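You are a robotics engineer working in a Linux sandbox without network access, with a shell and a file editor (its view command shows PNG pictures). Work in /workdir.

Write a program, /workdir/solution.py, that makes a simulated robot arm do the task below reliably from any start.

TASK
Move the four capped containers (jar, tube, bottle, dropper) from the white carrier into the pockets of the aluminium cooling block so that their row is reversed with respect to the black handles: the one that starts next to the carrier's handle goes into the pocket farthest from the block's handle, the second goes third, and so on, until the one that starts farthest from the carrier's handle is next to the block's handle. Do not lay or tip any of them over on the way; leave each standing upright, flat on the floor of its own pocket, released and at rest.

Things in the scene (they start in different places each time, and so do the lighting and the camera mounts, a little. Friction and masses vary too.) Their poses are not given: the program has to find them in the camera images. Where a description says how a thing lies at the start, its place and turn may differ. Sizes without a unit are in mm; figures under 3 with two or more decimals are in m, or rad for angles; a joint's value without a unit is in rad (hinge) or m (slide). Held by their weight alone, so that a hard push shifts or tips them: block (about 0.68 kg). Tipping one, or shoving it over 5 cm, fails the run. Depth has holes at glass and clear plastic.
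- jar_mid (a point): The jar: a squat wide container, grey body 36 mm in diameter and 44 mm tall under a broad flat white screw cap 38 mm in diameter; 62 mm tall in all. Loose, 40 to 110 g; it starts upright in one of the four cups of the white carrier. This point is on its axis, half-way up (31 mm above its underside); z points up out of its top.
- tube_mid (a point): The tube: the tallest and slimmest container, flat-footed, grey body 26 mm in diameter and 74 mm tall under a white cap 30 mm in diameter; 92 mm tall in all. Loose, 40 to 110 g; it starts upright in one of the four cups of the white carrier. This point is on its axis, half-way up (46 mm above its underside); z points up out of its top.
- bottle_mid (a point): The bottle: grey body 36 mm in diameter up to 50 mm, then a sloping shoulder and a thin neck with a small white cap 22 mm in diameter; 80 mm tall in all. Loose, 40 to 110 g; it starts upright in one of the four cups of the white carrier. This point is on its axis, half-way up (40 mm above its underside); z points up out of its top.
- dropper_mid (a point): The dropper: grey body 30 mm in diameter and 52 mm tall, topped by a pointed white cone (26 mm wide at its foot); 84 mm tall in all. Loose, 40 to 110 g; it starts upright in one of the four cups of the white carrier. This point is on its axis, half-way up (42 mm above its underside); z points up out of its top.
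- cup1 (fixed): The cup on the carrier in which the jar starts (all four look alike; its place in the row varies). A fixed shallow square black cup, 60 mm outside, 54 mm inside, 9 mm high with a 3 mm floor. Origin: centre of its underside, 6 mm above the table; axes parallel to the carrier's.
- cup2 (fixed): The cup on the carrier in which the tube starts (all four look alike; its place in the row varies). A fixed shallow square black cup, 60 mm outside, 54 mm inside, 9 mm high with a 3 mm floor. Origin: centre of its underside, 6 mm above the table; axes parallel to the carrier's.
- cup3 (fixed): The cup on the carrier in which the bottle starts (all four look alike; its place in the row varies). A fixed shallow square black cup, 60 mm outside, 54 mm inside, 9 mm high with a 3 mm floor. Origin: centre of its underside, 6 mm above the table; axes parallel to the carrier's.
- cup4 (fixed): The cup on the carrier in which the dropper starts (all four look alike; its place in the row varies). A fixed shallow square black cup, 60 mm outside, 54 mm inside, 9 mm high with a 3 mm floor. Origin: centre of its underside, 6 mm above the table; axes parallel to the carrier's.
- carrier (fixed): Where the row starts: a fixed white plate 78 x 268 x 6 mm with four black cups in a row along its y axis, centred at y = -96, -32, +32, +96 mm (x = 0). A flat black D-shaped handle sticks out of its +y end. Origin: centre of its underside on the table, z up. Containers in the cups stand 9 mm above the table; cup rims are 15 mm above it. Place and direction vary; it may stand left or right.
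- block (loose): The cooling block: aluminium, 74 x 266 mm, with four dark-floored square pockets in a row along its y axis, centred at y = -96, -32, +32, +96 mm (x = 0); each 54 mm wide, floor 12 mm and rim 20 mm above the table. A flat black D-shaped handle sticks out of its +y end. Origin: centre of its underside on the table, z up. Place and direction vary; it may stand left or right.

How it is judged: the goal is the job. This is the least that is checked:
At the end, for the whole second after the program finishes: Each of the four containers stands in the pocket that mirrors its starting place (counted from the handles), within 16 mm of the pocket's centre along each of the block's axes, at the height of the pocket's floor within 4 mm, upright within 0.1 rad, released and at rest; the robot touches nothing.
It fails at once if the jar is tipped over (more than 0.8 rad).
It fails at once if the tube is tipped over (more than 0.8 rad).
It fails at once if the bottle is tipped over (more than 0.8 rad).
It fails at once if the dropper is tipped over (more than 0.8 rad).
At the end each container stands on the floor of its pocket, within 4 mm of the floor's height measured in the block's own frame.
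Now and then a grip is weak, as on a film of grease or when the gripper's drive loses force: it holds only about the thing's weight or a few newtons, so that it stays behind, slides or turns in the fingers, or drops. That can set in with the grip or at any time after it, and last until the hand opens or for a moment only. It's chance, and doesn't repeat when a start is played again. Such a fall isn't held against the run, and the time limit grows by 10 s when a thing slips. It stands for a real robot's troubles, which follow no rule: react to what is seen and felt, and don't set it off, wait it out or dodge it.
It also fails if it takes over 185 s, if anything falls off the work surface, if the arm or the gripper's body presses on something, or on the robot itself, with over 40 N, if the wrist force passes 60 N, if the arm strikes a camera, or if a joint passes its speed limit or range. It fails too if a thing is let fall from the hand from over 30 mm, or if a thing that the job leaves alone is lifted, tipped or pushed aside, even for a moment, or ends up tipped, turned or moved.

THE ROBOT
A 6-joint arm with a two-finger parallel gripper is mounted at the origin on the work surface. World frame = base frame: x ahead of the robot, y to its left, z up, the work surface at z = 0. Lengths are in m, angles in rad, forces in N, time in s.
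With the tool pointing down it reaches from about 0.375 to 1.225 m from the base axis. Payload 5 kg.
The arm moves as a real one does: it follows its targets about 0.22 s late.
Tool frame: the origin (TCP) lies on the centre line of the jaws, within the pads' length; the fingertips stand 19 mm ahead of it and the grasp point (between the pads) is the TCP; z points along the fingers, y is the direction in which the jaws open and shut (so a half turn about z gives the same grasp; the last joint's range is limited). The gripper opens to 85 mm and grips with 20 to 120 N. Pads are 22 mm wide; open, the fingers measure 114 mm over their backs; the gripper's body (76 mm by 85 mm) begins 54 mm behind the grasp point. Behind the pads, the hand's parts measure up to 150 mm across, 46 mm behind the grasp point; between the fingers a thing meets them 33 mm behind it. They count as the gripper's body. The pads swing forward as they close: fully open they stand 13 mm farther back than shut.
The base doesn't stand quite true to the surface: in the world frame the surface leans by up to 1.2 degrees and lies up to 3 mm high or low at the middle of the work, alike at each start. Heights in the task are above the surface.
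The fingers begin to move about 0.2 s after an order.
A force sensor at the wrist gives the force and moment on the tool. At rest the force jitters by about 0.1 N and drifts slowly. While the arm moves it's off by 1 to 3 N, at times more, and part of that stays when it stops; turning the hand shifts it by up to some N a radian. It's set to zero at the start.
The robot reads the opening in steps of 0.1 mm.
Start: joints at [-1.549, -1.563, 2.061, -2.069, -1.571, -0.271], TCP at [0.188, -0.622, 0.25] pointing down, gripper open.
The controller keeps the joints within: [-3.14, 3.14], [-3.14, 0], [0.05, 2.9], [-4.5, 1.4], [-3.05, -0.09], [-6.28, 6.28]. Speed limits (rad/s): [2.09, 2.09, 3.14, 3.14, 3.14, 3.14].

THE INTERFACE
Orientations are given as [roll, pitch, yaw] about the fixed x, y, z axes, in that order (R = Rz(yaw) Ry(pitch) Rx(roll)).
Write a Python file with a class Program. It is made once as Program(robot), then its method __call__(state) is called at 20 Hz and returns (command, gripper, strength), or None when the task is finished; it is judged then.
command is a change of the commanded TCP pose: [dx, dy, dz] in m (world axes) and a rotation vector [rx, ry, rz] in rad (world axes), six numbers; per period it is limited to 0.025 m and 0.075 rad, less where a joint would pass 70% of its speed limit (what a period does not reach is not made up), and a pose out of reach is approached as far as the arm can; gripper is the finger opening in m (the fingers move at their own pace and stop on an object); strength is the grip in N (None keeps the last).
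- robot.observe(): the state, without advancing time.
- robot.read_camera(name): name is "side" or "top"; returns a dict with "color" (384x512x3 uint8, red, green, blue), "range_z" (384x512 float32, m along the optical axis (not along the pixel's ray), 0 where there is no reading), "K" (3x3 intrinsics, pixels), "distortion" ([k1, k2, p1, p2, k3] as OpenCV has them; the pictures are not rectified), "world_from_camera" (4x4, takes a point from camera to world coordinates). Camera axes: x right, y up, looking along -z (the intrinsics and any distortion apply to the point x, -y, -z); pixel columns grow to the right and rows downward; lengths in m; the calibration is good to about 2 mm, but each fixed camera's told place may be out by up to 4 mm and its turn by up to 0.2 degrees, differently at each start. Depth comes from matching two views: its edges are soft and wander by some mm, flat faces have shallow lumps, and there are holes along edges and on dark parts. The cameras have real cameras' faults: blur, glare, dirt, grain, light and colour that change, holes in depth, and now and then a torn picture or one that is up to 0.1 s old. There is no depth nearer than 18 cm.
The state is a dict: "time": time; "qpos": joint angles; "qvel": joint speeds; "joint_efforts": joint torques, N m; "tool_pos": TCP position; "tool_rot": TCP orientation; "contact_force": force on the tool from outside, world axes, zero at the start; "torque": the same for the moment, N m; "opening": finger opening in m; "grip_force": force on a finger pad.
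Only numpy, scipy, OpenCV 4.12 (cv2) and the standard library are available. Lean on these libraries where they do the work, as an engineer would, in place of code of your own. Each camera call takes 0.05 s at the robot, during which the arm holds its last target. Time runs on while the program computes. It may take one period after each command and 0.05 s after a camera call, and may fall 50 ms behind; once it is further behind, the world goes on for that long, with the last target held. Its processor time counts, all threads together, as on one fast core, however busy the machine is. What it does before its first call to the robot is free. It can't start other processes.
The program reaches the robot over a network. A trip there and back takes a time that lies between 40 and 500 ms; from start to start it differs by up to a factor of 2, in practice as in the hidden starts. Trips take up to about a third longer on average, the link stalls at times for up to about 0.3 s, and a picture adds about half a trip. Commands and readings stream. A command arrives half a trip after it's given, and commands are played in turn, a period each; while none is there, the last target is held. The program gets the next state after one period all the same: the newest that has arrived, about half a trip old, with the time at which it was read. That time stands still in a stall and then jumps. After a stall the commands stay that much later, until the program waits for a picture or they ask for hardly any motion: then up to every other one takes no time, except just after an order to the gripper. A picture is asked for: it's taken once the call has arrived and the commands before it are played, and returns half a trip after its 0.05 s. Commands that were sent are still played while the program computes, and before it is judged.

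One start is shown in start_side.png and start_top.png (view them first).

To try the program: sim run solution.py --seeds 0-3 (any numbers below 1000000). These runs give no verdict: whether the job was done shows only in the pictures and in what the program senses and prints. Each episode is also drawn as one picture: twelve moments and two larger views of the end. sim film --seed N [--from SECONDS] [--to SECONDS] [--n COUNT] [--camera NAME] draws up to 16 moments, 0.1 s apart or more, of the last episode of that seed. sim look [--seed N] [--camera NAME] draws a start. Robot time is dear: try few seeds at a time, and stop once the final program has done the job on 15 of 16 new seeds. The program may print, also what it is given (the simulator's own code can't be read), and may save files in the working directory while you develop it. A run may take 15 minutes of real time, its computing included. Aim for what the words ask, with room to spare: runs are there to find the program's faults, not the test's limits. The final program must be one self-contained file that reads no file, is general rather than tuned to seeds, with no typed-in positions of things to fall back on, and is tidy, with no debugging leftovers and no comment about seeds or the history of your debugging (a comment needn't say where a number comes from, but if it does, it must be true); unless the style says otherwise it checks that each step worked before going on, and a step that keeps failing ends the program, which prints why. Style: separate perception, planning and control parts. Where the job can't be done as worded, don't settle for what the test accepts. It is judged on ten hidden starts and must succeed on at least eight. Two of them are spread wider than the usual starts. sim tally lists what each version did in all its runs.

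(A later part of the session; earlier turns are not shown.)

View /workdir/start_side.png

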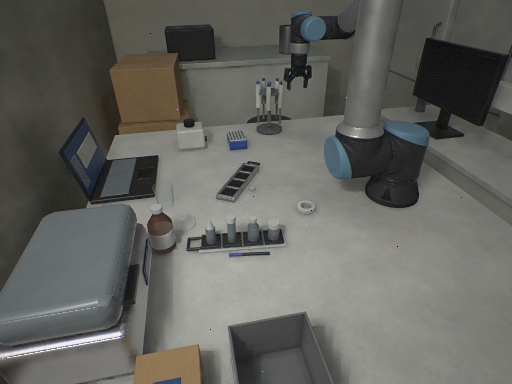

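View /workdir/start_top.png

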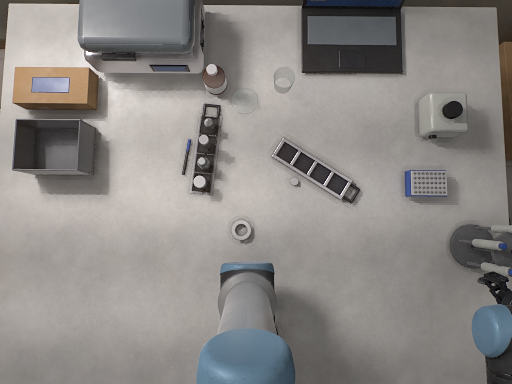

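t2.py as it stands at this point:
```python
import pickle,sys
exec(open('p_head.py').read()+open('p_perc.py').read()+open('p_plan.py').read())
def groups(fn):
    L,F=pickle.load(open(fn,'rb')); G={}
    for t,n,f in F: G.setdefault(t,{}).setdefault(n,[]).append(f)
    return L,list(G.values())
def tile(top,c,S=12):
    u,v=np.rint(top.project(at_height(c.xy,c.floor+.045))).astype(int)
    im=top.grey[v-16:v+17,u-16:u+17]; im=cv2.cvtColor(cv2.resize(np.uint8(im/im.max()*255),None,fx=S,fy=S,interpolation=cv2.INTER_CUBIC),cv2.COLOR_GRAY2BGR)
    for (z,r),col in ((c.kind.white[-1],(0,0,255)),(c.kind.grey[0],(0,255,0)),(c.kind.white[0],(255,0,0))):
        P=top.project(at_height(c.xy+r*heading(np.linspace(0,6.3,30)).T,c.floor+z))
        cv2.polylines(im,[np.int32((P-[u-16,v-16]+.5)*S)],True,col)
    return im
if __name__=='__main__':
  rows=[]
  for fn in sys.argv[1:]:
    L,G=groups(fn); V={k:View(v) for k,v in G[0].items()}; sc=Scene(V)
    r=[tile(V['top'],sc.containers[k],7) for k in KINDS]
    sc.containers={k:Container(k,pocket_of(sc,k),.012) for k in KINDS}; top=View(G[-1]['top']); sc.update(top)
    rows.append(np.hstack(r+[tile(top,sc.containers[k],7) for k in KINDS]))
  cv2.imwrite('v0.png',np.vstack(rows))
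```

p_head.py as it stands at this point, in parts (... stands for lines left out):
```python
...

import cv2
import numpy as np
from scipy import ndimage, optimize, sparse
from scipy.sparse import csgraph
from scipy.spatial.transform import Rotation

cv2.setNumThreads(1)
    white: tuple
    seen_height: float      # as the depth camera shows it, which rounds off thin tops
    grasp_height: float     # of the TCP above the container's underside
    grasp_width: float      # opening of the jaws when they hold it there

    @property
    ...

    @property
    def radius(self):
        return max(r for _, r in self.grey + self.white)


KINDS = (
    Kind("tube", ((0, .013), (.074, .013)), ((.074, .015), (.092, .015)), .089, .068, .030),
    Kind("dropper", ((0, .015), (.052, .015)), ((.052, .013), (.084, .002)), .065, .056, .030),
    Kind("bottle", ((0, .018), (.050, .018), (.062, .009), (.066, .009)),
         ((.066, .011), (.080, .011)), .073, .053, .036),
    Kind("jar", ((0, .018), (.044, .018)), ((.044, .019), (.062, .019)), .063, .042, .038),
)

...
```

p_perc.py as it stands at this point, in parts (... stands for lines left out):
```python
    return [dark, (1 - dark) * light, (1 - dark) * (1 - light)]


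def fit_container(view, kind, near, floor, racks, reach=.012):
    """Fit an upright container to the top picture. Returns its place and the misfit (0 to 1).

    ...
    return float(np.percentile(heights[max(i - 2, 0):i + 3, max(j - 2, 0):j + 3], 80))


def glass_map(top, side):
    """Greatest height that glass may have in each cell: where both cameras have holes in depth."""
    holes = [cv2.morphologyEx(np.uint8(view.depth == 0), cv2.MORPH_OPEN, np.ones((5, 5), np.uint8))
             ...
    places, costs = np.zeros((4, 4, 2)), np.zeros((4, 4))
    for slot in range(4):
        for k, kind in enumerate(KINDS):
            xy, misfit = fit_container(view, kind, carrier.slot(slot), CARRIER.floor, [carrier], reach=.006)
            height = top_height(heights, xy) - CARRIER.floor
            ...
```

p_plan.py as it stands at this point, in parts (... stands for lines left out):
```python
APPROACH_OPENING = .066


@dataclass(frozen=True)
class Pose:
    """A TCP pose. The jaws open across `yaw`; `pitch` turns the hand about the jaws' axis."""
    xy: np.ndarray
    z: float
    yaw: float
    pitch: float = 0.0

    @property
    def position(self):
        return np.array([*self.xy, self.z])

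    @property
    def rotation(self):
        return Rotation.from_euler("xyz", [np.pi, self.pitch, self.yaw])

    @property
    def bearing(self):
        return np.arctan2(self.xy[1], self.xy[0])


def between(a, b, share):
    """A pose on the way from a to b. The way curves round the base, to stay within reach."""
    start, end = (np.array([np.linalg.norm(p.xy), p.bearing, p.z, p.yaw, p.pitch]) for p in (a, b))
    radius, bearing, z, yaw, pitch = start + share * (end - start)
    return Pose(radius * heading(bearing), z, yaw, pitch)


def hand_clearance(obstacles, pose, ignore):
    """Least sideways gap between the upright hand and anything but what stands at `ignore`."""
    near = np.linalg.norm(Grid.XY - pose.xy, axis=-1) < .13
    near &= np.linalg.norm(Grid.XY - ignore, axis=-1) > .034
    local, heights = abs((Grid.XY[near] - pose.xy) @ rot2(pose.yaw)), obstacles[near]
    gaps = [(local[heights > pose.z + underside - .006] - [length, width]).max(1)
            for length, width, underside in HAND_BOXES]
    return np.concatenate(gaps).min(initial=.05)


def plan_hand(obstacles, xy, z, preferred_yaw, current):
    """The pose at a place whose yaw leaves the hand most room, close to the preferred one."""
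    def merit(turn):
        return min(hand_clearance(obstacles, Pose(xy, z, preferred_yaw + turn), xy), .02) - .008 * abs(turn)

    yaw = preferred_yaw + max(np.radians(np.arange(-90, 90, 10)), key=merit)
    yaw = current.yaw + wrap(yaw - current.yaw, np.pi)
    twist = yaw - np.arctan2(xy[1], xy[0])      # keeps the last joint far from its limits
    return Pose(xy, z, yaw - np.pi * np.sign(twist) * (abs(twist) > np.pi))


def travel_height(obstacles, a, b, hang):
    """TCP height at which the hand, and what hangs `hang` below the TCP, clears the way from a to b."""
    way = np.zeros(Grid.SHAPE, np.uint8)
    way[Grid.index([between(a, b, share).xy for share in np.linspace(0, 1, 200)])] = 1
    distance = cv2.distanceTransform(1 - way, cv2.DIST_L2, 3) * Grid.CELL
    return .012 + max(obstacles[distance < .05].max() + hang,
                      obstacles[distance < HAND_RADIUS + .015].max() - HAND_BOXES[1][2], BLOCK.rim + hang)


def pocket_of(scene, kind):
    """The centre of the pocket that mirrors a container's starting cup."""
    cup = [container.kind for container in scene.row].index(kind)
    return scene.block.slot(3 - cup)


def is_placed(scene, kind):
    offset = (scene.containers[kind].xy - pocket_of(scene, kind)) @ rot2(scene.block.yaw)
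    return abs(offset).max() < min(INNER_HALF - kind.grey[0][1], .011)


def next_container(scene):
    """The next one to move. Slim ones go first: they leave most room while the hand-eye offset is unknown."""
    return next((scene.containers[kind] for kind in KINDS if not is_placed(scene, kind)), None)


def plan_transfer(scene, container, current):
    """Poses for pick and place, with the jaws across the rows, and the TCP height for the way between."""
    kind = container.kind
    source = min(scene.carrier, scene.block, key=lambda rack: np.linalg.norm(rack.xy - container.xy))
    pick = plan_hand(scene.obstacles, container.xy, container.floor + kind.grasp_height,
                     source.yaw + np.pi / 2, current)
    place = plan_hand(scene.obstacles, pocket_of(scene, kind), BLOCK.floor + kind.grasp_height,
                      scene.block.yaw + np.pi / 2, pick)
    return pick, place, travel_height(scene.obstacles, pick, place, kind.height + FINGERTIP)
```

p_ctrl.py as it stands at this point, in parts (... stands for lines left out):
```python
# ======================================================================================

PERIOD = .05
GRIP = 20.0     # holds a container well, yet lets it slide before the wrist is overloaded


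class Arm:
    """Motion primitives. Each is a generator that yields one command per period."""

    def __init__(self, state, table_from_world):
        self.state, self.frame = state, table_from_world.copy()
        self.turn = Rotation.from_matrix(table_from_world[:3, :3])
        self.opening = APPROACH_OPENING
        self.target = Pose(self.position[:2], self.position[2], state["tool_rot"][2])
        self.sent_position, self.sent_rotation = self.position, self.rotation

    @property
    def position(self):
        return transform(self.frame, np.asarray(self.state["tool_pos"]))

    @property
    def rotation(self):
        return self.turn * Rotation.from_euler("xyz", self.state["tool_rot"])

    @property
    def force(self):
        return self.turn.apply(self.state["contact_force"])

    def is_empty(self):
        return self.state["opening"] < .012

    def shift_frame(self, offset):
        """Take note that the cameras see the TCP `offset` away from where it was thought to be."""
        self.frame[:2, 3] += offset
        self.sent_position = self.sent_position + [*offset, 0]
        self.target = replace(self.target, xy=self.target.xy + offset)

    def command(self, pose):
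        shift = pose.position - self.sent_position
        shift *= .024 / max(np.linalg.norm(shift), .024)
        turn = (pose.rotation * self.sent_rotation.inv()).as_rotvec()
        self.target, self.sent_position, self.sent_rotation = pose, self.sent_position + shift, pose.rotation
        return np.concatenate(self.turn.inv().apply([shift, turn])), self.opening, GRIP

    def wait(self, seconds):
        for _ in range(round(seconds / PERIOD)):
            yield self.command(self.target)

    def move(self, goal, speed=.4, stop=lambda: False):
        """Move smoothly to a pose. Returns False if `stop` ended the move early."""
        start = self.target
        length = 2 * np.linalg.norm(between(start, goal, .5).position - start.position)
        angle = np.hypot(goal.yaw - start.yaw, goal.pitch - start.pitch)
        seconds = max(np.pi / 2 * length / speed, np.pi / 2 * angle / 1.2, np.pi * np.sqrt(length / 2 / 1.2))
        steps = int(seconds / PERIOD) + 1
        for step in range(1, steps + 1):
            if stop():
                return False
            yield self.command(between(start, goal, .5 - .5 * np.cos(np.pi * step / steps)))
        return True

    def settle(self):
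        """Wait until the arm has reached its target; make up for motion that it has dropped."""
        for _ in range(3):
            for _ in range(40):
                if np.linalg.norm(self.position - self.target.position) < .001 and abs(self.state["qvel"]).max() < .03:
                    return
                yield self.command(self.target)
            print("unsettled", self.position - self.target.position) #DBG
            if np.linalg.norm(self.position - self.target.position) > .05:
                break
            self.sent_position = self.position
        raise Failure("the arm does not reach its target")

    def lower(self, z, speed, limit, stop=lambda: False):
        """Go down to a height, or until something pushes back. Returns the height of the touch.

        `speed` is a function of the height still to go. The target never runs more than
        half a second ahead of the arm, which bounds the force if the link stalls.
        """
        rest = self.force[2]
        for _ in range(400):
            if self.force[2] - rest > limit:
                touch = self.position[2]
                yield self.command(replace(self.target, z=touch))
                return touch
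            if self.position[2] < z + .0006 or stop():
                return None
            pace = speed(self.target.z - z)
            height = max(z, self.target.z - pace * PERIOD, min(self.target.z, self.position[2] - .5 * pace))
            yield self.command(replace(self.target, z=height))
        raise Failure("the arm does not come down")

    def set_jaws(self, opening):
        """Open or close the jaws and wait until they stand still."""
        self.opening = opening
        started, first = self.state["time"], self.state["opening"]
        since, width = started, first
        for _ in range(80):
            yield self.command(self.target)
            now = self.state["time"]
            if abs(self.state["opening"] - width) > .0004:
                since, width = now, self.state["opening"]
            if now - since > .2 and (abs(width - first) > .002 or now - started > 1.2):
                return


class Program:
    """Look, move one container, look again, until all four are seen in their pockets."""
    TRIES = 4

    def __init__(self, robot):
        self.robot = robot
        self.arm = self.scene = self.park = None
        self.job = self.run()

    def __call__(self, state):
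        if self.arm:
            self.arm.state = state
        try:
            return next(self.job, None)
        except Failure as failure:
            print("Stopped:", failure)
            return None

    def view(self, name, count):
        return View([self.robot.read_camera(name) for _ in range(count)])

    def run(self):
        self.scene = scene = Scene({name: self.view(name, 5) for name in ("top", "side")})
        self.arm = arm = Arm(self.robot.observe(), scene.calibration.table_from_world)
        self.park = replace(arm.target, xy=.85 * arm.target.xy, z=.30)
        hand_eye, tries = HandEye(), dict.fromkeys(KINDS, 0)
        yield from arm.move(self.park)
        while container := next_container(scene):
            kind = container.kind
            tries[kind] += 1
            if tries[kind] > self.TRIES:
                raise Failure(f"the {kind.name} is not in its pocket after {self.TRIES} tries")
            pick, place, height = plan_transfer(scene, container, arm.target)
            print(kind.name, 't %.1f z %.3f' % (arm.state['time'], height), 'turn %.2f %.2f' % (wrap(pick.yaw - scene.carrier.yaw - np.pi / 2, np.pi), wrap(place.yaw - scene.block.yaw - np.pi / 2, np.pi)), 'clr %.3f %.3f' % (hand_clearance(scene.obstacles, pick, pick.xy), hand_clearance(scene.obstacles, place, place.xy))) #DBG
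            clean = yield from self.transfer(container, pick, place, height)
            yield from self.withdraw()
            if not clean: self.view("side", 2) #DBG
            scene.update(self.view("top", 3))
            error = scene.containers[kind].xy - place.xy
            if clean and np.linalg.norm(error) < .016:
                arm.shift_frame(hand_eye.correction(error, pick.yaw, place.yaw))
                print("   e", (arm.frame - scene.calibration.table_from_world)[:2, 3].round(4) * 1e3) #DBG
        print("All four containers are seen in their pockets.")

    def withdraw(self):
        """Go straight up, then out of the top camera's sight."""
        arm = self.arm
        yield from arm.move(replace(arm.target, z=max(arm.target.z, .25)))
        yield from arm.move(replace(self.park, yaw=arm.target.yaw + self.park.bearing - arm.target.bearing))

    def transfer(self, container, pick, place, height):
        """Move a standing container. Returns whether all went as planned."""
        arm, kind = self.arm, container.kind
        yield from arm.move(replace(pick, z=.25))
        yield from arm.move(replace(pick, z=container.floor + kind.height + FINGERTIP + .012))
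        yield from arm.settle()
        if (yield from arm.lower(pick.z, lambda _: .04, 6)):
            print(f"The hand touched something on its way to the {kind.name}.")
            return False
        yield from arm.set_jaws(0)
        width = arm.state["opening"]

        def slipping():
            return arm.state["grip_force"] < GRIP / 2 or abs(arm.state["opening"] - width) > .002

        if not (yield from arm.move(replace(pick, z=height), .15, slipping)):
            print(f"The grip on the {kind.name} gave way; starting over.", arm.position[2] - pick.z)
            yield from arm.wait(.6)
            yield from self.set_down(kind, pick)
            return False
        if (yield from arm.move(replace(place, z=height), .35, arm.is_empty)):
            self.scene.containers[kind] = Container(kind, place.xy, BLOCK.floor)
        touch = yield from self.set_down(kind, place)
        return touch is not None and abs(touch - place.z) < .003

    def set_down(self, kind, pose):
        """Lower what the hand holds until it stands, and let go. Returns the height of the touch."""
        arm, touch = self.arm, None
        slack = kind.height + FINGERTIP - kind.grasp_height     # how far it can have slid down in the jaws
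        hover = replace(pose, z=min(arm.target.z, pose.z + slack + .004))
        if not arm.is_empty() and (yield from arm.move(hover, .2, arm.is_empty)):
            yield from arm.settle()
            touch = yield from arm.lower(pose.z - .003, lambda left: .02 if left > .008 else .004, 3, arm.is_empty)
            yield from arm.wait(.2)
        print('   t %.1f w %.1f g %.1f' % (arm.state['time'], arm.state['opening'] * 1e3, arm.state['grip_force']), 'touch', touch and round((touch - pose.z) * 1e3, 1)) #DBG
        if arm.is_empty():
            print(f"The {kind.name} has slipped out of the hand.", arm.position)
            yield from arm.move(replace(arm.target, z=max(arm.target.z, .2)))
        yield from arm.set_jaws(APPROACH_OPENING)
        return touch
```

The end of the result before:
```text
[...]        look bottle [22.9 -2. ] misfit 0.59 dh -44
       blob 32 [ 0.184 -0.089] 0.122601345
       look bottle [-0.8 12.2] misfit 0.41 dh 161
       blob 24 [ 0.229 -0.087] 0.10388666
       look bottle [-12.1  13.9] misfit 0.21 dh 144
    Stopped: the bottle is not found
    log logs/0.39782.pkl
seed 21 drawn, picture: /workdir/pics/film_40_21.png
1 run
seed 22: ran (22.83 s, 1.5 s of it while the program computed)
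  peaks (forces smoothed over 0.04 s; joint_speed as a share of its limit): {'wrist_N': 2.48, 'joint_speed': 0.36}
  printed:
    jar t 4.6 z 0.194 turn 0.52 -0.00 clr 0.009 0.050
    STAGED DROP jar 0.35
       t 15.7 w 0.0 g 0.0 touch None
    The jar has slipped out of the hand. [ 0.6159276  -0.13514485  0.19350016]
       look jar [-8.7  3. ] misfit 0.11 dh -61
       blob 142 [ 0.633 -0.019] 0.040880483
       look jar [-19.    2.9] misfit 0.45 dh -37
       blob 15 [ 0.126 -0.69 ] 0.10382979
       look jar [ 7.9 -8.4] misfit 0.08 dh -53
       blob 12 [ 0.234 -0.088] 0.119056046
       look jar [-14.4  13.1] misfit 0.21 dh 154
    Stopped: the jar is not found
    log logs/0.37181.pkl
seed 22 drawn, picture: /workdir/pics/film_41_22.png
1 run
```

```bash
cd /workdir; cat > t6.py <<'E'
from t2 import *
rows=[]
for fn,xy in (('old/0.36427',(.523,.002)),('logs/0.39845',(.574,-.012)),('logs/0.39817',(.562,-.035)),('logs/0.39782',(.56,0)),('logs/0.37181',(.633,-.019))):
    L,G=groups(fn+'.pkl'); V={k:View(v) for k,v in G[0].items()}; sc=Scene(V)
    W={k:View(v) for k,v in G[-1].items()}; sc.calibration.apply(W); top=W['top']
    u,v=np.rint(top.project(at_height(np.array(xy),.015))).astype(int); sl=np.s_[v-25:v+25,u-25:u+25]
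    z=np.nan_to_num(top.cloud()[...,2][sl]); 
    a=cv2.cvtColor(np.uint8(top.grey[sl]),cv2.COLOR_GRAY2BGR); b=cv2.applyColorMap(np.uint8(np.clip(z/.05,0,1)*255),cv2.COLORMAP_TURBO)
    s=W['side']; u,v=np.rint(s.project(at_height(np.array(xy),.015))).astype(int); c=cv2.cvtColor(np.uint8(s.grey[v-25:v+25,u-25:u+25]),cv2.COLOR_GRAY2BGR)
    rows.append(np.vstack([a,b,c]))
cv2.imwrite('v0.png',cv2.resize(np.hstack(rows),None,fx=7,fy=7,interpolation=cv2.INTER_CUBIC))
E
python3 t6.py
```

View /workdir/v0.png

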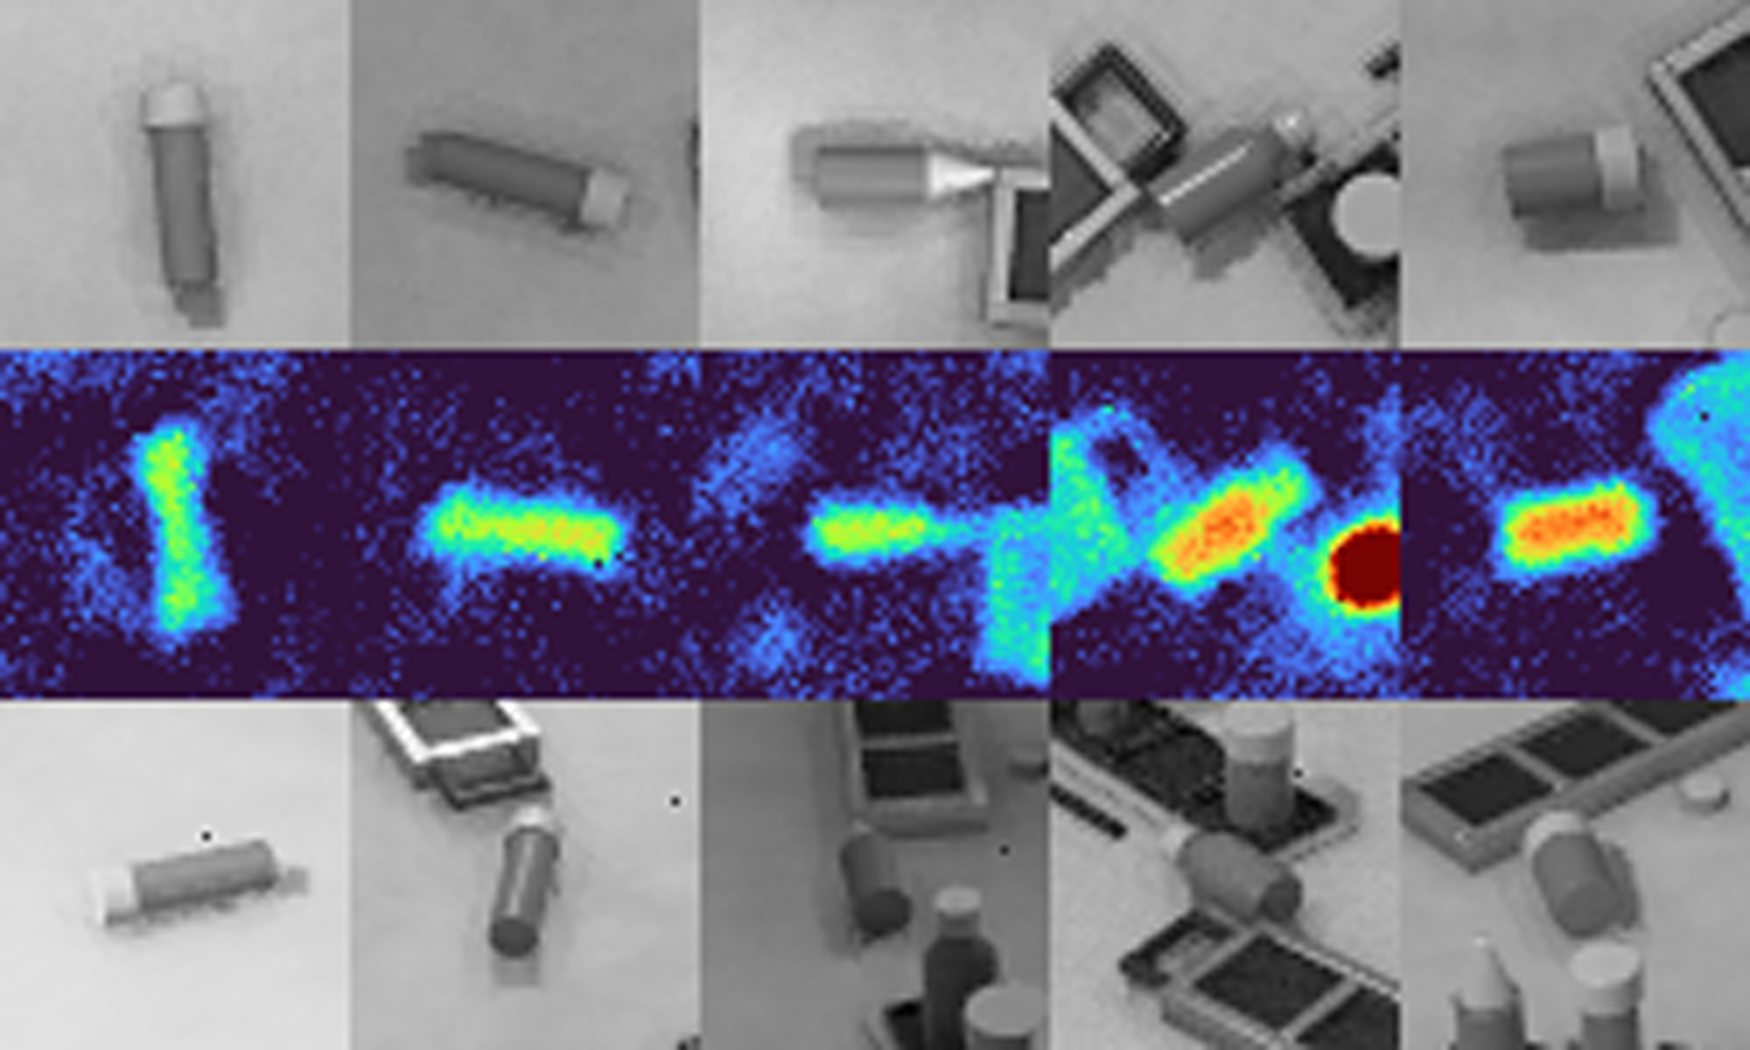

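```bash
cd /workdir; python3 - <<'E'
s=open('p_head.py').read()
s=s.replace("from scipy import ndimage, optimize, sparse\nfrom scipy.sparse import csgraph\n","from scipy import ndimage, optimize\n")
s=s.replace("    grasp_width: float      # opening of the jaws when they hold it there","    rescue_height: float    # the same when it is picked up lying, with the hand aslant")
s=s.replace(".068, .030",".068, .058").replace(".056, .030",".056, .042").replace(".053, .036",".053, .044").replace(".042, .038",".042, .048")
s=s.replace('''        return max(r for _, r in self.grey + self.white)
''','''        return max(r for _, r in self.grey + self.white)


''').replace("\n\n\n\n\nKINDS","\n\n\nKINDS")
open('p_head.py','w').write(s)

s=open('p_perc.py').read()
s=s[:s.index('def glass_map')]
s+='''@dataclass(frozen=True)
class Standing:
    """An upright container: the middle of its underside."""
    kind: Kind
    xy: np.ndarray
    floor: float

    @property
    def top(self):
        return self.floor + self.kind.height

    def distance(self, points):
        return np.linalg.norm(points - self.xy, axis=-1) - self.kind.radius


@dataclass(frozen=True)
class Fallen:
    """A container on its side: the middle of its underside, and its axis from there to the cap."""
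    kind: Kind
    xy: np.ndarray
    z: float
    direction: float
    slope: float = 0.0

    @property
    def top(self):
        return self.z + max(0.0, self.kind.height * np.sin(self.slope)) + self.kind.radius

    def distance(self, points, outline=None):
        """Roughly how far points lie outside it (or one part of it), seen from above."""
        z, r = np.array(outline or self.kind.grey + self.kind.white).T
        local = (points - self.xy) @ rot2(self.direction)
        along, across = local[..., 0] / np.cos(self.slope), abs(local[..., 1])
        return np.max([across - np.interp(along, z, r), z[0] - along, along - z[-1]], axis=0)


def identify_row(view, carrier, heights):
    """The four containers on the carrier, counted from its handle."""
    places, costs = np.zeros((4, 4, 2)), np.zeros((4, 4))
    for slot in range(4):
        for k, kind in enumerate(KINDS):
            xy, misfit = fit_standing(view, kind, carrier.slot(slot), CARRIER.floor, [carrier], reach=.006)
            height = top_height(heights, xy) - CARRIER.floor
            places[slot, k] = xy
            costs[slot, k] = misfit + min(((height - kind.seen_height) / .05) ** 2, .15)
    row = [Standing(KINDS[k], places[slot, k], CARRIER.floor)
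           for slot, k in zip(*optimize.linear_sum_assignment(costs))]
    for slot, container in enumerate(row):
        if np.linalg.norm(container.xy - carrier.slot(slot)) > .02 or top_height(heights, container.xy) < .04:
            raise Failure(f"no container is made out in cup {slot + 1}")
    return row


def find_standing(view, heights, kind, near, racks):
    """The container, if it stands upright close to a place; else None."""
    floor = 0.0
    for rack in racks:
        for slot in map(rack.slot, range(4)):
            if np.linalg.norm(near - slot) < .022:
                near, floor = slot, rack.model.floor
    xy, misfit = fit_standing(view, kind, near, floor, racks)
    height = top_height(heights, xy) - floor
    if misfit > .3 or abs(height - kind.seen_height) > .008: print("   look", kind.name, ((xy - near) * 1e3).round(1), "misfit %.2f dh %.0f" % (misfit, (height - kind.seen_height) * 1e3)) #DBG
    if misfit < .7 and np.linalg.norm(xy - near) < .022 and abs(height - kind.seen_height) < .014:
        return Standing(kind, xy, floor)
    return None


def fit_fallen(view, before, rise, kind, cells):
    """Fit a lying container to a patch of grid cells. Returns it and the misfit.

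    `before` is the top view from before the fall and `rise` is how much each cell has grown
    since. The rise gives the outline; the colours tell the cap from the foot.
    """
    points = Grid.XY[cells]
    middle, axis = points.mean(0), np.linalg.eigh(np.cov(points.T))[1][:, 1]
    near = np.linalg.norm(Grid.XY - middle, axis=-1) < .075
    points, raised = Grid.XY[near], np.clip(rise[near] / kind.radius, 0, 1)
    grey, ground = (v.sample(v.grey, at_height(points, kind.radius)) for v in (view, before))
    level = np.percentile(grey, 75)

    def model(x):
        direction = x[2] * 20
        return Fallen(kind, middle + x[:2] - heading(direction) * kind.height / 2, kind.radius, direction)

    def residuals(x):
        white, body = (coverage(model(x).distance(points, outline)) for outline in (kind.white, kind.grey))
        free = np.clip(1 - white - body, 0, 1)
        regions = np.stack([white, white + body, free * ground], 1)
        colour = (regions @ optimize.nnls(regions, grey)[0] - grey) / level
        return np.concatenate([5 * colour, 1 - free - raised])

    angle = np.arctan2(axis[1], axis[0])
    starts = [[*(shift * axis), (angle + turn) / 20] for turn in (0, np.pi) for shift in (-.012, 0, .012)]
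    fit = min((optimize.least_squares(residuals, start, x_scale=.01, max_nfev=15) for start in starts),
              key=lambda fit: fit.cost)
    return model(fit.x), fit.cost / len(points)


def rest_fallen(fallen, heights):
    """Raise and slope a fallen container if the depth picture shows that it rests on something."""
    foot_length, radius = fallen.kind.grey[1]
    along = np.linspace(.008, foot_length - .004, 12)
    axis = heights[Grid.index(fallen.xy + along[:, None] * heading(fallen.direction))] - radius
    if axis.mean() < fallen.kind.radius + .005:
        return fallen
    slope, z = np.polyfit(along, axis, 1)
    return replace(fallen, z=max(z, radius), slope=float(np.clip(np.arctan(slope), -.5, .5)))


# --- The scene ------------------------------------------------------------------------

def glass_map(top, side):
    """Greatest height that glass may have in each cell: where neither camera sees through."""
    holes = [cv2.morphologyEx(np.uint8(view.depth == 0), cv2.MORPH_OPEN, np.ones((5, 5), np.uint8))
             for view in (top, side)]
    side_depth = np.where(cv2.dilate(holes[1], np.ones((3, 3), np.uint8)), 0, side.depth * side.depth_scale)
    heights = np.zeros(Grid.SHAPE, np.float32)
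    for z in np.arange(.01, GLASS_HEIGHT, .01):
        points = at_height(top.on_level(top.pixels[holes[0] > 0], z), z)
        seen_through = side.sample(side_depth, points) > (side.pose[:3, 3] - points) @ side.pose[:3, 2] + .02
        heights[Grid.index(points[~seen_through, :2])] = z
    return cv2.morphologyEx(heights, cv2.MORPH_OPEN, np.ones((2, 2), np.uint8))


class Scene:
    """What the cameras have shown of the table, the racks and the containers."""

    def __init__(self, views):
        top = self.first_view = views["top"]
        self.calibration = Calibration(views)
        racks = [find_rack(top, model, height_map(top)) for model in (CARRIER, BLOCK)]
        self.calibration.adjust(views, racks)
        self.carrier, self.block = (refine_rack(top, rack, reach=.006)[0] for rack in racks)
        heights = height_map(top)
        row = identify_row(top, self.carrier, heights)
        self.start_order = [container.kind for container in row]
        self.containers = {container.kind: container for container in row}
        for container in row:
            around = container.distance(Grid.XY) < .022
            heights[around] = np.minimum(heights[around], CARRIER.rim)
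        self.background = heights           # everything but the containers
        self.glass = glass_map(top, views["side"])

    def obstacles(self, without):
        """Heights of everything on the table except one container."""
        heights = np.maximum(self.background * (self.background > .009), self.glass)
        for kind, container in self.containers.items():
            if kind is not without:
                heights[container.distance(Grid.XY) < .003] = container.top
        return heights

    def expect(self, container):
        self.containers[container.kind] = container

    def update(self, top):
        """Find the block and every container again, looking first where each is expected."""
        self.calibration.apply({"top": top})
        heights = height_map(top)
        block, seen = refine_rack(top, self.block, reach=.009)
        if seen > .5:
            self.block = block
        found = {kind: find_standing(top, heights, kind, container.xy, [self.carrier, self.block])
                 for kind, container in self.containers.items()}
        for kind in KINDS:
            found[kind] = found[kind] or self.search(top, heights, kind, filter(None, found.values()))
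        self.containers = found

    def search(self, top, heights, kind, others):
        """Look for a stray container among the things that were not on the table at first."""
        rise = heights - self.background
        rise[ndimage.binary_dilation(np.maximum(heights, self.background) > .125, iterations=5)] = 0
        rise[np.linalg.norm(Grid.XY, axis=-1) < .33] = 0
        for other in others:
            rise[other.distance(Grid.XY) < .014] = 0
        labels, count = ndimage.label(ndimage.binary_opening(rise > .012, np.ones((3, 3))))
        sizes = np.bincount(labels.ravel(), minlength=count + 1)[1:]
        fits = []
        for label in np.argsort(-sizes)[:3] + 1:
            cells = labels == label
            print("   blob", cells.sum(), Grid.XY[cells].mean(0).round(3), heights[cells].max()) #DBG
            if cells.sum() < 30:
                break
            peak = Grid.XY[cells & (heights > heights[cells].max() - .015)].mean(0)
            if cells.sum() < 160 and (standing := find_standing(top, heights, kind, peak, [self.carrier, self.block])):
                return standing
            if np.median(rise[cells]) > .016 or heights[cells].max() > 2 * kind.radius - .006:
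                fits.append(fit_fallen(top, self.first_view, rise, kind, cells))
                print("   fallen", fits[-1][0].xy.round(3), round(fits[-1][0].direction, 2), fits[-1][1]) #DBG
        if not fits:
            raise Failure(f"the {kind.name} is not found")
        return rest_fallen(min(fits, key=lambda fit: fit[1])[0], heights)


class HandEye:
    """Learns the sideways offset between camera and arm from where containers end up.

    The jaws centre a container across the pads but not along them. So an offset e shows
    after a transfer as (I - b a^T) e, a and b being the pads' directions at pick and place.
    """
    NOISE = .0018 ** 2 * np.eye(2)

    def __init__(self):
        self.covariance = .004 ** 2 * np.eye(2)

    def correction(self, error, pick_yaw, place_yaw):
        effect = np.eye(2) - np.outer(heading(place_yaw), heading(pick_yaw))
        gain = self.covariance @ effect.T @ np.linalg.inv(effect @ self.covariance @ effect.T + self.NOISE)
        self.covariance = (np.eye(2) - gain @ effect) @ self.covariance
        return gain @ error
'''
s=s.replace("def fit_container(","def fit_standing(")
open('p_perc.py','w').write(s)
E
cat > p_plan.py <<'E'


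# ======================================================================================
# Planning
# ======================================================================================

FINGERTIP = .019            # ahead of the TCP
JAW_ROOM = .014             # between each open jaw and the container
SAFE_HEIGHT = .25           # of the TCP when the hand travels empty
REACH = (.38, 1.1)          # of the wrist, from the base axis


@dataclass(frozen=True)
class Pose:
    """A TCP pose. The jaws open across `yaw`; `pitch` turns the hand about the jaws' axis."""
    xy: np.ndarray
    z: float
    yaw: float
    pitch: float = 0.0

    @property
    def position(self):
        return np.array([*self.xy, self.z])

    @property
    def rotation(self):
        return Rotation.from_euler("xyz", [np.pi, self.pitch, self.yaw])

    @property
    def bearing(self):
        return np.arctan2(self.xy[1], self.xy[0])

    @property
    def wrist_radius(self):
        return np.linalg.norm((self.position - self.rotation.apply([0, 0, .28]))[:2])


def between(a, b, share):
    """A pose on the way from a to b. The way curves round the base, to stay within reach."""
    start, end = (np.array([np.linalg.norm(p.xy), p.bearing, p.z, p.yaw, p.pitch]) for p in (a, b))
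    radius, bearing, z, yaw, pitch = start + share * (end - start)
    return Pose(radius * heading(bearing), z, yaw, pitch)


def nearest_twin(pose, current):
    """The same grasp, by half turns of the hand, that needs least turning and spares the last joint."""
    turns = round((current.yaw - pose.yaw) / np.pi)
    twist = pose.yaw + turns * np.pi - pose.bearing
    turns -= int(np.sign(twist)) * (abs(twist) > np.pi)
    return replace(pose, yaw=pose.yaw + turns * np.pi, pitch=pose.pitch * (-1) ** (turns % 2))


def jaw_opening(kind):
    return 2 * (kind.radius + JAW_ROOM)


class FreeSpace:
    """Tells how much sideways room the hand has among the things on the table."""
    STEPS = 5               # room is counted in grid cells, up to this many

    def __init__(self, obstacles, opening):
        self.grown = [cv2.dilate(obstacles, cv2.getStructuringElement(cv2.MORPH_ELLIPSE, (2 * n + 1,) * 2))
                      for n in range(self.STEPS)]
        boxes = (   # half-length, half-width, and from where to where behind the TCP
            (.011, opening / 2 + .015, -FINGERTIP, .02),        # fingers
            (.020, .075, .025, .07),                            # linkage
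            (.038, .043, .054, .16),                            # body
            (.060, .060, .16, .34))                             # wrist
        self.points = np.vstack([
            np.stack(np.meshgrid(np.linspace(-x, x, 5), np.linspace(-y, y, 13), -np.linspace(front, back, 7)),
                     -1).reshape(-1, 3) for x, y, front, back in boxes])

    def room(self, pose):
        """0 to 1 with growing room; below 0 by the share of the hand that would touch something."""
        points = pose.position + pose.rotation.apply(self.points)
        cells = Grid.index(points[:, :2])
        touching = [np.mean(points[:, 2] < heights[cells] + .002) for heights in self.grown]
        return np.mean(np.equal(touching, 0)) - touching[0]


def plan_upright(space, xy, z, preferred_yaw, current):
    """The upright pose at a place whose yaw leaves the hand room and is close to the preferred one."""
    turn = max(np.radians(np.arange(-90, 90, 10)),
               key=lambda turn: space.room(Pose(xy, z, preferred_yaw + turn)) - .4 * abs(turn))
    return nearest_twin(Pose(xy, z, preferred_yaw + turn), current)


def travel_height(obstacles, a, b, hang):
    """TCP height at which the hand, and what hangs `hang` below the TCP, clears the way from a to b."""
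    way = np.zeros(Grid.SHAPE, np.uint8)
    way[Grid.index([between(a, b, share).xy for share in np.linspace(0, 1, 200)])] = 1
    distance = cv2.distanceTransform(1 - way, cv2.DIST_L2, 3) * Grid.CELL
    return .012 + max(obstacles[distance < .05].max(initial=BLOCK.rim) + hang,
                      obstacles[distance < .095].max() - .02)


def pocket_of(scene, kind):
    """The centre of the pocket that mirrors a container's starting cup."""
    return scene.block.slot(3 - scene.start_order.index(kind))


def is_placed(scene, container):
    offset = (container.xy - pocket_of(scene, container.kind)) @ rot2(scene.block.yaw)
    foot_radius = container.kind.grey[0][1]
    return isinstance(container, Standing) and abs(offset).max() < min(INNER_HALF - foot_radius, .011)


def next_container(scene):
    """The container to deal with next, or None when all are placed.

    Strays come first, as they may be in the way. Then the slim ones, which leave most
    room in their pockets while the hand-eye offset is still unknown.
    """
    waiting = [scene.containers[kind] for kind in KINDS if not is_placed(scene, scene.containers[kind])]
    return min(waiting, key=lambda c: isinstance(c, Standing) and c.floor == CARRIER.floor, default=None)


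@dataclass(frozen=True)
class Move:
    """How to move one container, and how it will stand afterwards."""
    pick: Pose
    place: Pose
    height: float           # of the TCP on the way
    result: Standing


def plan_transfer(scene, container, current):
    """Take a standing container to its pocket, with the jaws across the rows if there is room."""
    kind, obstacles = container.kind, scene.obstacles(without=container.kind)
    space = FreeSpace(obstacles, jaw_opening(kind))
    source = min(scene.carrier, scene.block, key=lambda rack: np.linalg.norm(rack.xy - container.xy))
    result = Standing(kind, pocket_of(scene, kind), BLOCK.floor)
    if obstacles[result.distance(Grid.XY) < 0].max() > BLOCK.rim + .02:
        raise Failure(f"something is in the {kind.name}'s pocket")
    pick = plan_upright(space, container.xy, container.floor + kind.grasp_height, source.yaw + np.pi / 2, current)
    place = plan_upright(space, result.xy, result.floor + kind.grasp_height, scene.block.yaw + np.pi / 2, pick)
    print("   room", space.room(pick), space.room(place), 'turn %.2f %.2f' % (wrap(pick.yaw - source.yaw - np.pi / 2, np.pi), wrap(place.yaw - scene.block.yaw - np.pi / 2, np.pi))) #DBG
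    return Move(pick, place, travel_height(obstacles, pick, place, kind.height + FINGERTIP), result)


def plan_rescue(scene, fallen, current):
    """Stand a fallen container up on a free spot: grip it aslant, then swing the hand a quarter turn."""
    kind, obstacles = fallen.kind, scene.obstacles(without=fallen.kind)
    space = FreeSpace(obstacles, jaw_opening(kind))

    def merit(pose):
        return space.room(pose) - 10 * (not REACH[0] < pose.wrist_radius < REACH[1])

    xy = fallen.xy + heading(fallen.direction) * kind.rescue_height * np.cos(fallen.slope)
    axis_z = fallen.z + kind.rescue_height * np.sin(fallen.slope)
    picks = [Pose(xy + shift * heading(fallen.direction + np.pi / 2), max(axis_z + .004, .026), fallen.direction, pitch)
             for pitch in np.radians([45, 35, 25, 55]) for shift in (0, -.006, .006)]
    pick = max(picks, key=merit)
    above_axis = pick.z - axis_z
    pitch = pick.pitch - np.pi / 2 + fallen.slope

    gap = cv2.distanceTransform(np.uint8(obstacles == 0), cv2.DIST_L2, 3) * Grid.CELL
    spots = [radius * heading(bearing) for radius in np.arange(.45, .76, .05) for bearing in np.arange(-.7, .71, .1)]
    spots = sorted(spots, key=lambda spot: -min(gap[Grid.index(spot)], .12) + .05 * np.linalg.norm(spot - xy))[:8]
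    places = [Pose(spot, kind.rescue_height, np.arctan2(spot[1], spot[0]) + turn, pitch)
              for spot in spots for turn in np.radians([0, 45, -45, 90, -90])]
    place = max(places, key=merit)
    print("   rescue", pick.xy, pick.z, pick.yaw, pick.pitch, merit(pick), fallen.slope, '->', place.xy, place.yaw, merit(place)) #DBG
    if min(merit(pick), merit(place)) < -.01:
        raise Failure(f"there is no room to stand the fallen {kind.name} up")

    twin = nearest_twin(pick, current)
    if twin.pitch < 0:      # the hand is the other way round, and stays so
        turned = place.yaw + np.pi * np.sign(twin.yaw - place.yaw)
        place = replace(place, yaw=turned, pitch=-place.pitch)
    result = Standing(kind, place.xy + above_axis * heading(place.yaw) * np.sign(twin.pitch), 0.0)
    return Move(twin, place, SAFE_HEIGHT, result)

E
python3 - <<'E'
s=open('/workdir/p_ctrl.py').read()
s=s[:s.index('class Arm:')]+'''class Arm:
    """Motion primitives. Each is a generator that yields one command per period."""

    def __init__(self, state, table_from_world):
        self.state, self.frame = state, table_from_world.copy()
        self.turn = Rotation.from_matrix(table_from_world[:3, :3])
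        self.opening = state["opening"]
        self.weakest_grip = 0.0     # least pad force since the jaws last moved
        self.target = Pose(self.position[:2], self.position[2], state["tool_rot"][2])
        self.sent_position, self.sent_rotation = self.position, self.rotation

    def sense(self, state):
        self.state = state
        self.weakest_grip = min(self.weakest_grip, state["grip_force"])

    @property
    def position(self):
        return transform(self.frame, np.asarray(self.state["tool_pos"]))

    @property
    def rotation(self):
        return self.turn * Rotation.from_euler("xyz", self.state["tool_rot"])

    @property
    def upward_force(self):
        return self.state["contact_force"][2]

    def is_empty(self):
        return self.state["opening"] < .012

    def shift_frame(self, offset):
        """Take note that the cameras see the TCP `offset` away from where it was thought to be."""
        self.frame[:2, 3] += offset
        self.sent_position = self.sent_position + [*offset, 0]
        self.target = replace(self.target, xy=self.target.xy + offset)

    def command(self, pose):
        """The command that moves the robot's target towards a pose, within one period's limits."""
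        shift = pose.position - self.sent_position
        shift *= .024 / max(np.linalg.norm(shift), .024)
        turn = (pose.rotation * self.sent_rotation.inv()).as_rotvec()
        turn *= .07 / max(np.linalg.norm(turn), .07)
        self.target = pose
        self.sent_position = self.sent_position + shift
        self.sent_rotation = Rotation.from_rotvec(turn) * self.sent_rotation
        return np.concatenate(self.turn.inv().apply([shift, turn])), self.opening, GRIP

    def wait(self, seconds):
        for _ in range(round(seconds / PERIOD)):
            yield self.command(self.target)

    def move(self, goal, speed=.4, stop=lambda: False):
        """Move smoothly to a pose. Returns False if `stop` ended the move early."""
        start = self.target
        length = 2 * np.linalg.norm(between(start, goal, .5).position - start.position)
        yaw = goal.yaw - start.yaw
        angle = max(abs(yaw), abs(yaw - goal.bearing + start.bearing) / 1.5) + abs(goal.pitch - start.pitch)
        seconds = max(np.pi / 2 * length / speed, np.pi / 2 * angle / TURN_SPEED,
                      np.pi * np.sqrt(length / 2 / ACCELERATION))
        steps = int(seconds / PERIOD) + 1
        for step in range(1, steps + 1):
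            if stop():
                return False
            yield self.command(between(start, goal, .5 - .5 * np.cos(np.pi * step / steps)))
        return True

    def rise(self, z):
        yield from self.move(replace(self.target, z=max(self.target.z, z)))

    def settle(self):
        """Wait until the arm has reached its target; send again any motion that it has left out."""
        for _ in range(3):
            for _ in range(40):
                miss = np.linalg.norm(self.position - self.target.position)
                twist = (self.rotation * self.target.rotation.inv()).magnitude()
                if miss < .001 and twist < .01 and np.abs(self.state["qvel"]).max() < .03:
                    return
                yield self.command(self.target)
            print("unsettled", self.position - self.target.position, twist) #DBG
            if miss > .05 or twist > .3:
                break
            self.sent_position, self.sent_rotation = self.position, self.rotation
        raise Failure("the arm does not reach its target")

    def lower(self, z, speed, creep, limit, stop=lambda: False):
        """Go down to a height, or until something pushes back. Returns the touch's height, or None.

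        The last `creep` of the way is taken slowly. The target never runs more than half a
        second ahead of the arm, which bounds the force of a touch even if the link stalls.
        """
        rest = self.upward_force
        for _ in range(500):
            if self.upward_force - rest > limit:
                touch = self.position[2]
                yield self.command(replace(self.target, z=touch))
                return touch
            if self.position[2] < z + .0006 or stop():
                return None
            pace = speed if self.target.z - z > creep else CREEP_SPEED
            height = max(z, self.target.z - pace * PERIOD, min(self.target.z, self.position[2] - .5 * pace))
            yield self.command(replace(self.target, z=height))
        raise Failure("the arm does not come down")

    def set_jaws(self, opening):
        """Open or close the jaws and wait until they stand still."""
        self.opening = opening
        started, first = self.state["time"], self.state["opening"]
        since, width = started, first
        for _ in range(80):
            yield self.command(self.target)
            now = self.state["time"]
            if abs(self.state["opening"] - width) > .0004:
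                since, width = now, self.state["opening"]
            if now - since > .2 and (abs(width - first) > .002 or now - started > 1.2):
                break
        self.weakest_grip = self.state["grip_force"]
        if opening > 0 and abs(self.state["opening"] - opening) > .005:
            raise Failure("the jaws do not open")


class Handler:
    """Picks up, carries and sets down one container, watching the grip all the while."""

    def __init__(self, arm, container, move):
        self.arm, self.container, self.kind, self.move = arm, container, container.kind, move
        self.is_rescue = isinstance(container, Fallen)
        self.arrived = False        # the container has been brought over its place
        self.exact = False          # and was set down there just as planned

    def run(self):
        arm, move = self.arm, self.move
        if (yield from self.grasp()):
            if not (yield from self.lift()):
                print(f"The grip on the {self.kind.name} gave way; setting it back.")
                yield from arm.wait(.6)
                yield from self.set_down(move.pick)
            elif (yield from arm.move(replace(move.place, z=move.height), .35, arm.is_empty)):
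                self.arrived = True
                yield from self.place()
        if arm.is_empty():
            print(f"The {self.kind.name} has slipped out of the hand.")
            yield from arm.rise(SAFE_HEIGHT)
        yield from arm.set_jaws(jaw_opening(self.kind))

    def grasp(self):
        """Go down around the container and close the jaws. Returns whether they hold it."""
        arm, pick = self.arm, self.move.pick
        arm.opening = jaw_opening(self.kind)
        yield from arm.move(replace(pick, z=SAFE_HEIGHT))
        yield from arm.settle() if self.is_rescue else ()
        yield from arm.move(replace(pick, z=self.container.top + FINGERTIP + .012))
        yield from arm.settle()
        speed, creep = (.02, .018) if self.is_rescue else (.04, 0)
        touch = yield from arm.lower(pick.z, speed, creep, limit=6)
        if touch is not None and touch > pick.z + .005:
            print(f"The hand touched something on its way to the {self.kind.name}.")
            return False
        yield from arm.set_jaws(0)
        print("   grasp t %.1f w %.1f" % (arm.state['time'], arm.state['opening'] * 1e3), touch) #DBG
        return abs(arm.state["opening"] - 2 * self.kind.radius) < .012

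    def lift(self):
        """Lift straight up. Returns False as soon as the grip weakens or the jaws close further."""
        arm, width = self.arm, self.arm.state["opening"]

        def slipping():
            return arm.weakest_grip < GRIP / 2 or abs(arm.state["opening"] - width) > .002

        return (yield from arm.move(replace(self.move.pick, z=self.move.height), .15, slipping))

    def place(self):
        """Set the container down at its place; feel about for the pocket if it lands on the rim."""
        arm, place = self.arm, self.move.place
        early = yield from self.set_down(place)
        self.exact = early is not None and abs(early) < .003
        if self.is_rescue or arm.weakest_grip < .8 * GRIP:
            return          # an early touch is no sign of the rim then
        for nudge in ([.006, 0], [-.006, 0], [0, .006], [0, -.006], [0, 0]):
            if early is None or early < (BLOCK.rim - BLOCK.floor) - .003:
                return
            yield from arm.rise(arm.target.z + .003)
            nudged = replace(place, xy=place.xy + rot2(place.yaw) @ nudge)
            yield from arm.move(replace(nudged, z=arm.target.z))
            early = yield from self.set_down(nudged, creep=1.0)

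    def set_down(self, pose, creep=.008):
        """Lower what the hand holds until it stands. Returns how far above `pose` it touched, or None."""
        arm = self.arm
        slack = self.kind.height + FINGERTIP - self.kind.grasp_height   # how far it may have slid in the jaws
        hover = replace(pose, z=min(arm.target.z, pose.z + slack + .004))
        if arm.is_empty() or not (yield from arm.move(hover, .2, arm.is_empty)):
            return None
        yield from arm.settle()
        below, creep = (.008, .016) if self.is_rescue else (.003, creep)
        touch = yield from arm.lower(pose.z - below, .02, creep, limit=3, stop=arm.is_empty)
        yield from arm.wait(.2)
        print('   down t %.1f w %.1f g %.1f' % (arm.state['time'], arm.state['opening'] * 1e3, arm.weakest_grip), 'touch', touch and round((touch - pose.z) * 1e3, 1)) #DBG
        return None if touch is None else touch - pose.z


class Program:
    """Look, move one container, look again, until all four are seen in their pockets."""
    TRIES = 6       # for each container
    LOOKS = 3       # to make out the scene

    def __init__(self, robot):
        self.robot, self.arm = robot, None
        self.job = self.run()

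    def __call__(self, state):
        if self.arm:
            self.arm.sense(state)
        try:
            return next(self.job, None)
        except Failure as failure:
            print("Stopped:", failure)
            return None

    def look(self, cameras, frames, interpret):
        """Take pictures and interpret them; take new ones if that fails."""
        for looks_left in reversed(range(self.LOOKS)):
            try:
                return interpret({name: View([self.robot.read_camera(name) for _ in range(frames)])
                                  for name in cameras})
            except Failure:
                if not looks_left:
                    raise

    def run(self):
        scene = self.look(("top", "side"), 5, Scene)
        arm = self.arm = Arm(self.robot.observe(), scene.calibration.table_from_world)
        park = replace(arm.target, xy=.85 * arm.target.xy, z=.30)   # out of the top camera's sight
        hand_eye, tries = HandEye(), dict.fromkeys(KINDS, 0)
        yield from arm.move(park)
        while container := next_container(scene):
            kind = container.kind
            tries[kind] += 1
            if tries[kind] > self.TRIES:
                raise Failure(f"the {kind.name} is not in its pocket after {self.TRIES} tries")
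            print(kind.name, 't %.1f' % arm.state['time']) #DBG
            if isinstance(container, Fallen):
                print(f"The {kind.name} has fallen over; standing it up.")
                move = plan_rescue(scene, container, arm.target)
            else:
                move = plan_transfer(scene, container, arm.target)
            handler = Handler(arm, container, move)
            yield from handler.run()
            if handler.arrived:
                scene.expect(move.result)

            yield from arm.rise(SAFE_HEIGHT)
            yield from arm.move(replace(park, yaw=arm.target.yaw + park.bearing - arm.target.bearing))
            self.look(("top",), 3, lambda views: scene.update(views["top"]))
            error = scene.containers[kind].xy - move.result.xy
            if handler.arrived: print("   err", (error * 1e3).round(1)) #DBG
            if handler.exact and not handler.is_rescue and np.linalg.norm(error) < .016:
                arm.shift_frame(hand_eye.correction(error, move.pick.yaw, move.place.yaw))
        print("All four containers are seen standing in their pockets.")
'''
s=s.replace('''GRIP = 20.0     # holds a container well, yet lets it slide before the wrist is overloaded''','''GRIP = 20.0             # holds a container well, yet lets it slide before the wrist is overloaded
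ACCELERATION = 1.2
TURN_SPEED = 1.2
CREEP_SPEED = .004      # the arm is stiff, so it must meet a floor slowly''')
s=s.replace('''        yield from arm.settle() if self.is_rescue else ()
''','''        if self.is_rescue:
            yield from arm.settle()
''')
open('/workdir/p_ctrl.py','w').write(s)
E
sed -i 's/Container(/Standing(/g; s/fit_container/fit_standing/g' t2.py
cat > t6.py <<'E'
from t2 import *
import time
rows=[]
for fn,k in (('old/0.36427',0),('logs/0.39845',0),('logs/0.39817',1),('logs/0.39782',2),('logs/0.37181',3)):
    L,G=groups(fn+'.pkl'); V={n:View(v) for n,v in G[0].items()}; sc=Scene(V)
    top=View(G[-1]['top']); t=time.time(); sc.update(top); c=sc.containers[KINDS[k]]; 
    try: m=plan_rescue(sc,c,Pose(np.array([.16,-.53]),.3,-1.28))
    except Failure as e: print(e)
    print(time.time()-t)
    P=c.xy+heading(c.direction)*.04+np.moveaxis(np.mgrid[-.08:.08:.0005,-.08:.08:.0005],0,-1)
    im=cv2.cvtColor(np.uint8(top.sample(top.grey,at_height(P,c.z))),cv2.COLOR_GRAY2BGR)
    im[abs(c.distance(P,c.kind.grey))<.0004]=(0,255,0); im[abs(c.distance(P,c.kind.white))<.0004]=(0,0,255); rows.append(im[::-1,::-1])
cv2.imwrite('v0.png',np.hstack(rows))
E
python3 t6.py
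```

View /workdir/v0.png

```text
   look tube [-16.2  -9.5] misfit 0.09 dh -83
   blob 131 [0.524 0.002] 0.02832651
   look tube [-1.9 -1.4] misfit 0.56 dh -66
   fallen [ 0.46  -0.007] 0.14 0.0676922482326778
   blob 43 [0.693 0.573] 0.0873259
   look tube [-13.   18.5] misfit 0.54 dh 7
   fallen [0.687 0.641] 4.77 0.08513696443131624
   blob 28 [0.603 0.544] 0.086568266
   rescue [0.51789317 0.00055094] 0.026 0.13781587902797585 0.7853981633974483 1.0 0.0 -> [ 5.00000000e-01 -5.55111512e-17] 0.7853981633974482 1.0
0.298053503036499
   look tube [-5.1 12.3] misfit 0.17 dh -84
   blob 133 [ 0.574 -0.012] 0.030686086
   look tube [17.7 -8.3] misfit 0.65 dh -77
   fallen [0.587 0.043] 4.46 0.06645143147308201
   blob 15 [0.696 0.636] 0.07879716
   rescue [ 0.57257357 -0.01302325] 0.026 4.4603544238373125 0.7853981633974483 0.8 0.0 -> [ 0.41447745 -0.17523825] 1.1707963267948966 1.0
0.19353914260864258
   look dropper [-0.5 -5.5] misfit 0.15 dh -66
   blob 93 [ 0.562 -0.036] 0.029363304
   look dropper [ 2.5 -4.3] misfit 0.78 dh -38
   fallen [ 0.568 -0.004] 4.68 0.2482702986535973
   blob 29 [0.696 0.662] 0.09687121
   rescue [ 0.56630984 -0.04598248] 0.026 4.6814685895426305 0.7853981633974483 1.0 0.0 -> [ 0.69079575 -0.29206376] -0.4 1.0
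0.20070552825927734
   look bottle [-4.6  2.8] misfit 0.32 dh -70
   blob 167 [ 0.561 -0.   ] 0.040759705
   fallen [0.525 0.023] 5.41 0.138781748719355
   blob 24 [0.699 0.645] 0.07952173
   rescue [ 0.55762768 -0.00696684] 0.026 5.407038869982362 0.4363323129985824 -0.03901098901098901 0.0 -> [0.6447427  0.27259284] 0.3999999999999997 1.0
there is no room to stand the fallen bottle up
0.190016508102417
   look jar [-8.2 -6.9] misfit 0.12 dh -61
   blob 145 [ 0.634 -0.019] 0.040880483
   look jar [-19.    2.9] misfit 0.45 dh -37
   fallen [ 0.616 -0.049] 1.34 0.22097682151481016
   blob 22 [0.871 0.596] 0.058595378
   rescue [ 0.62691721 -0.00263059] 0.026 1.3415226303892238 0.6108652381980153 1.0 0.0 -> [ 0.69079575 -0.29206376] -0.4 1.0
0.19952917098999023
```

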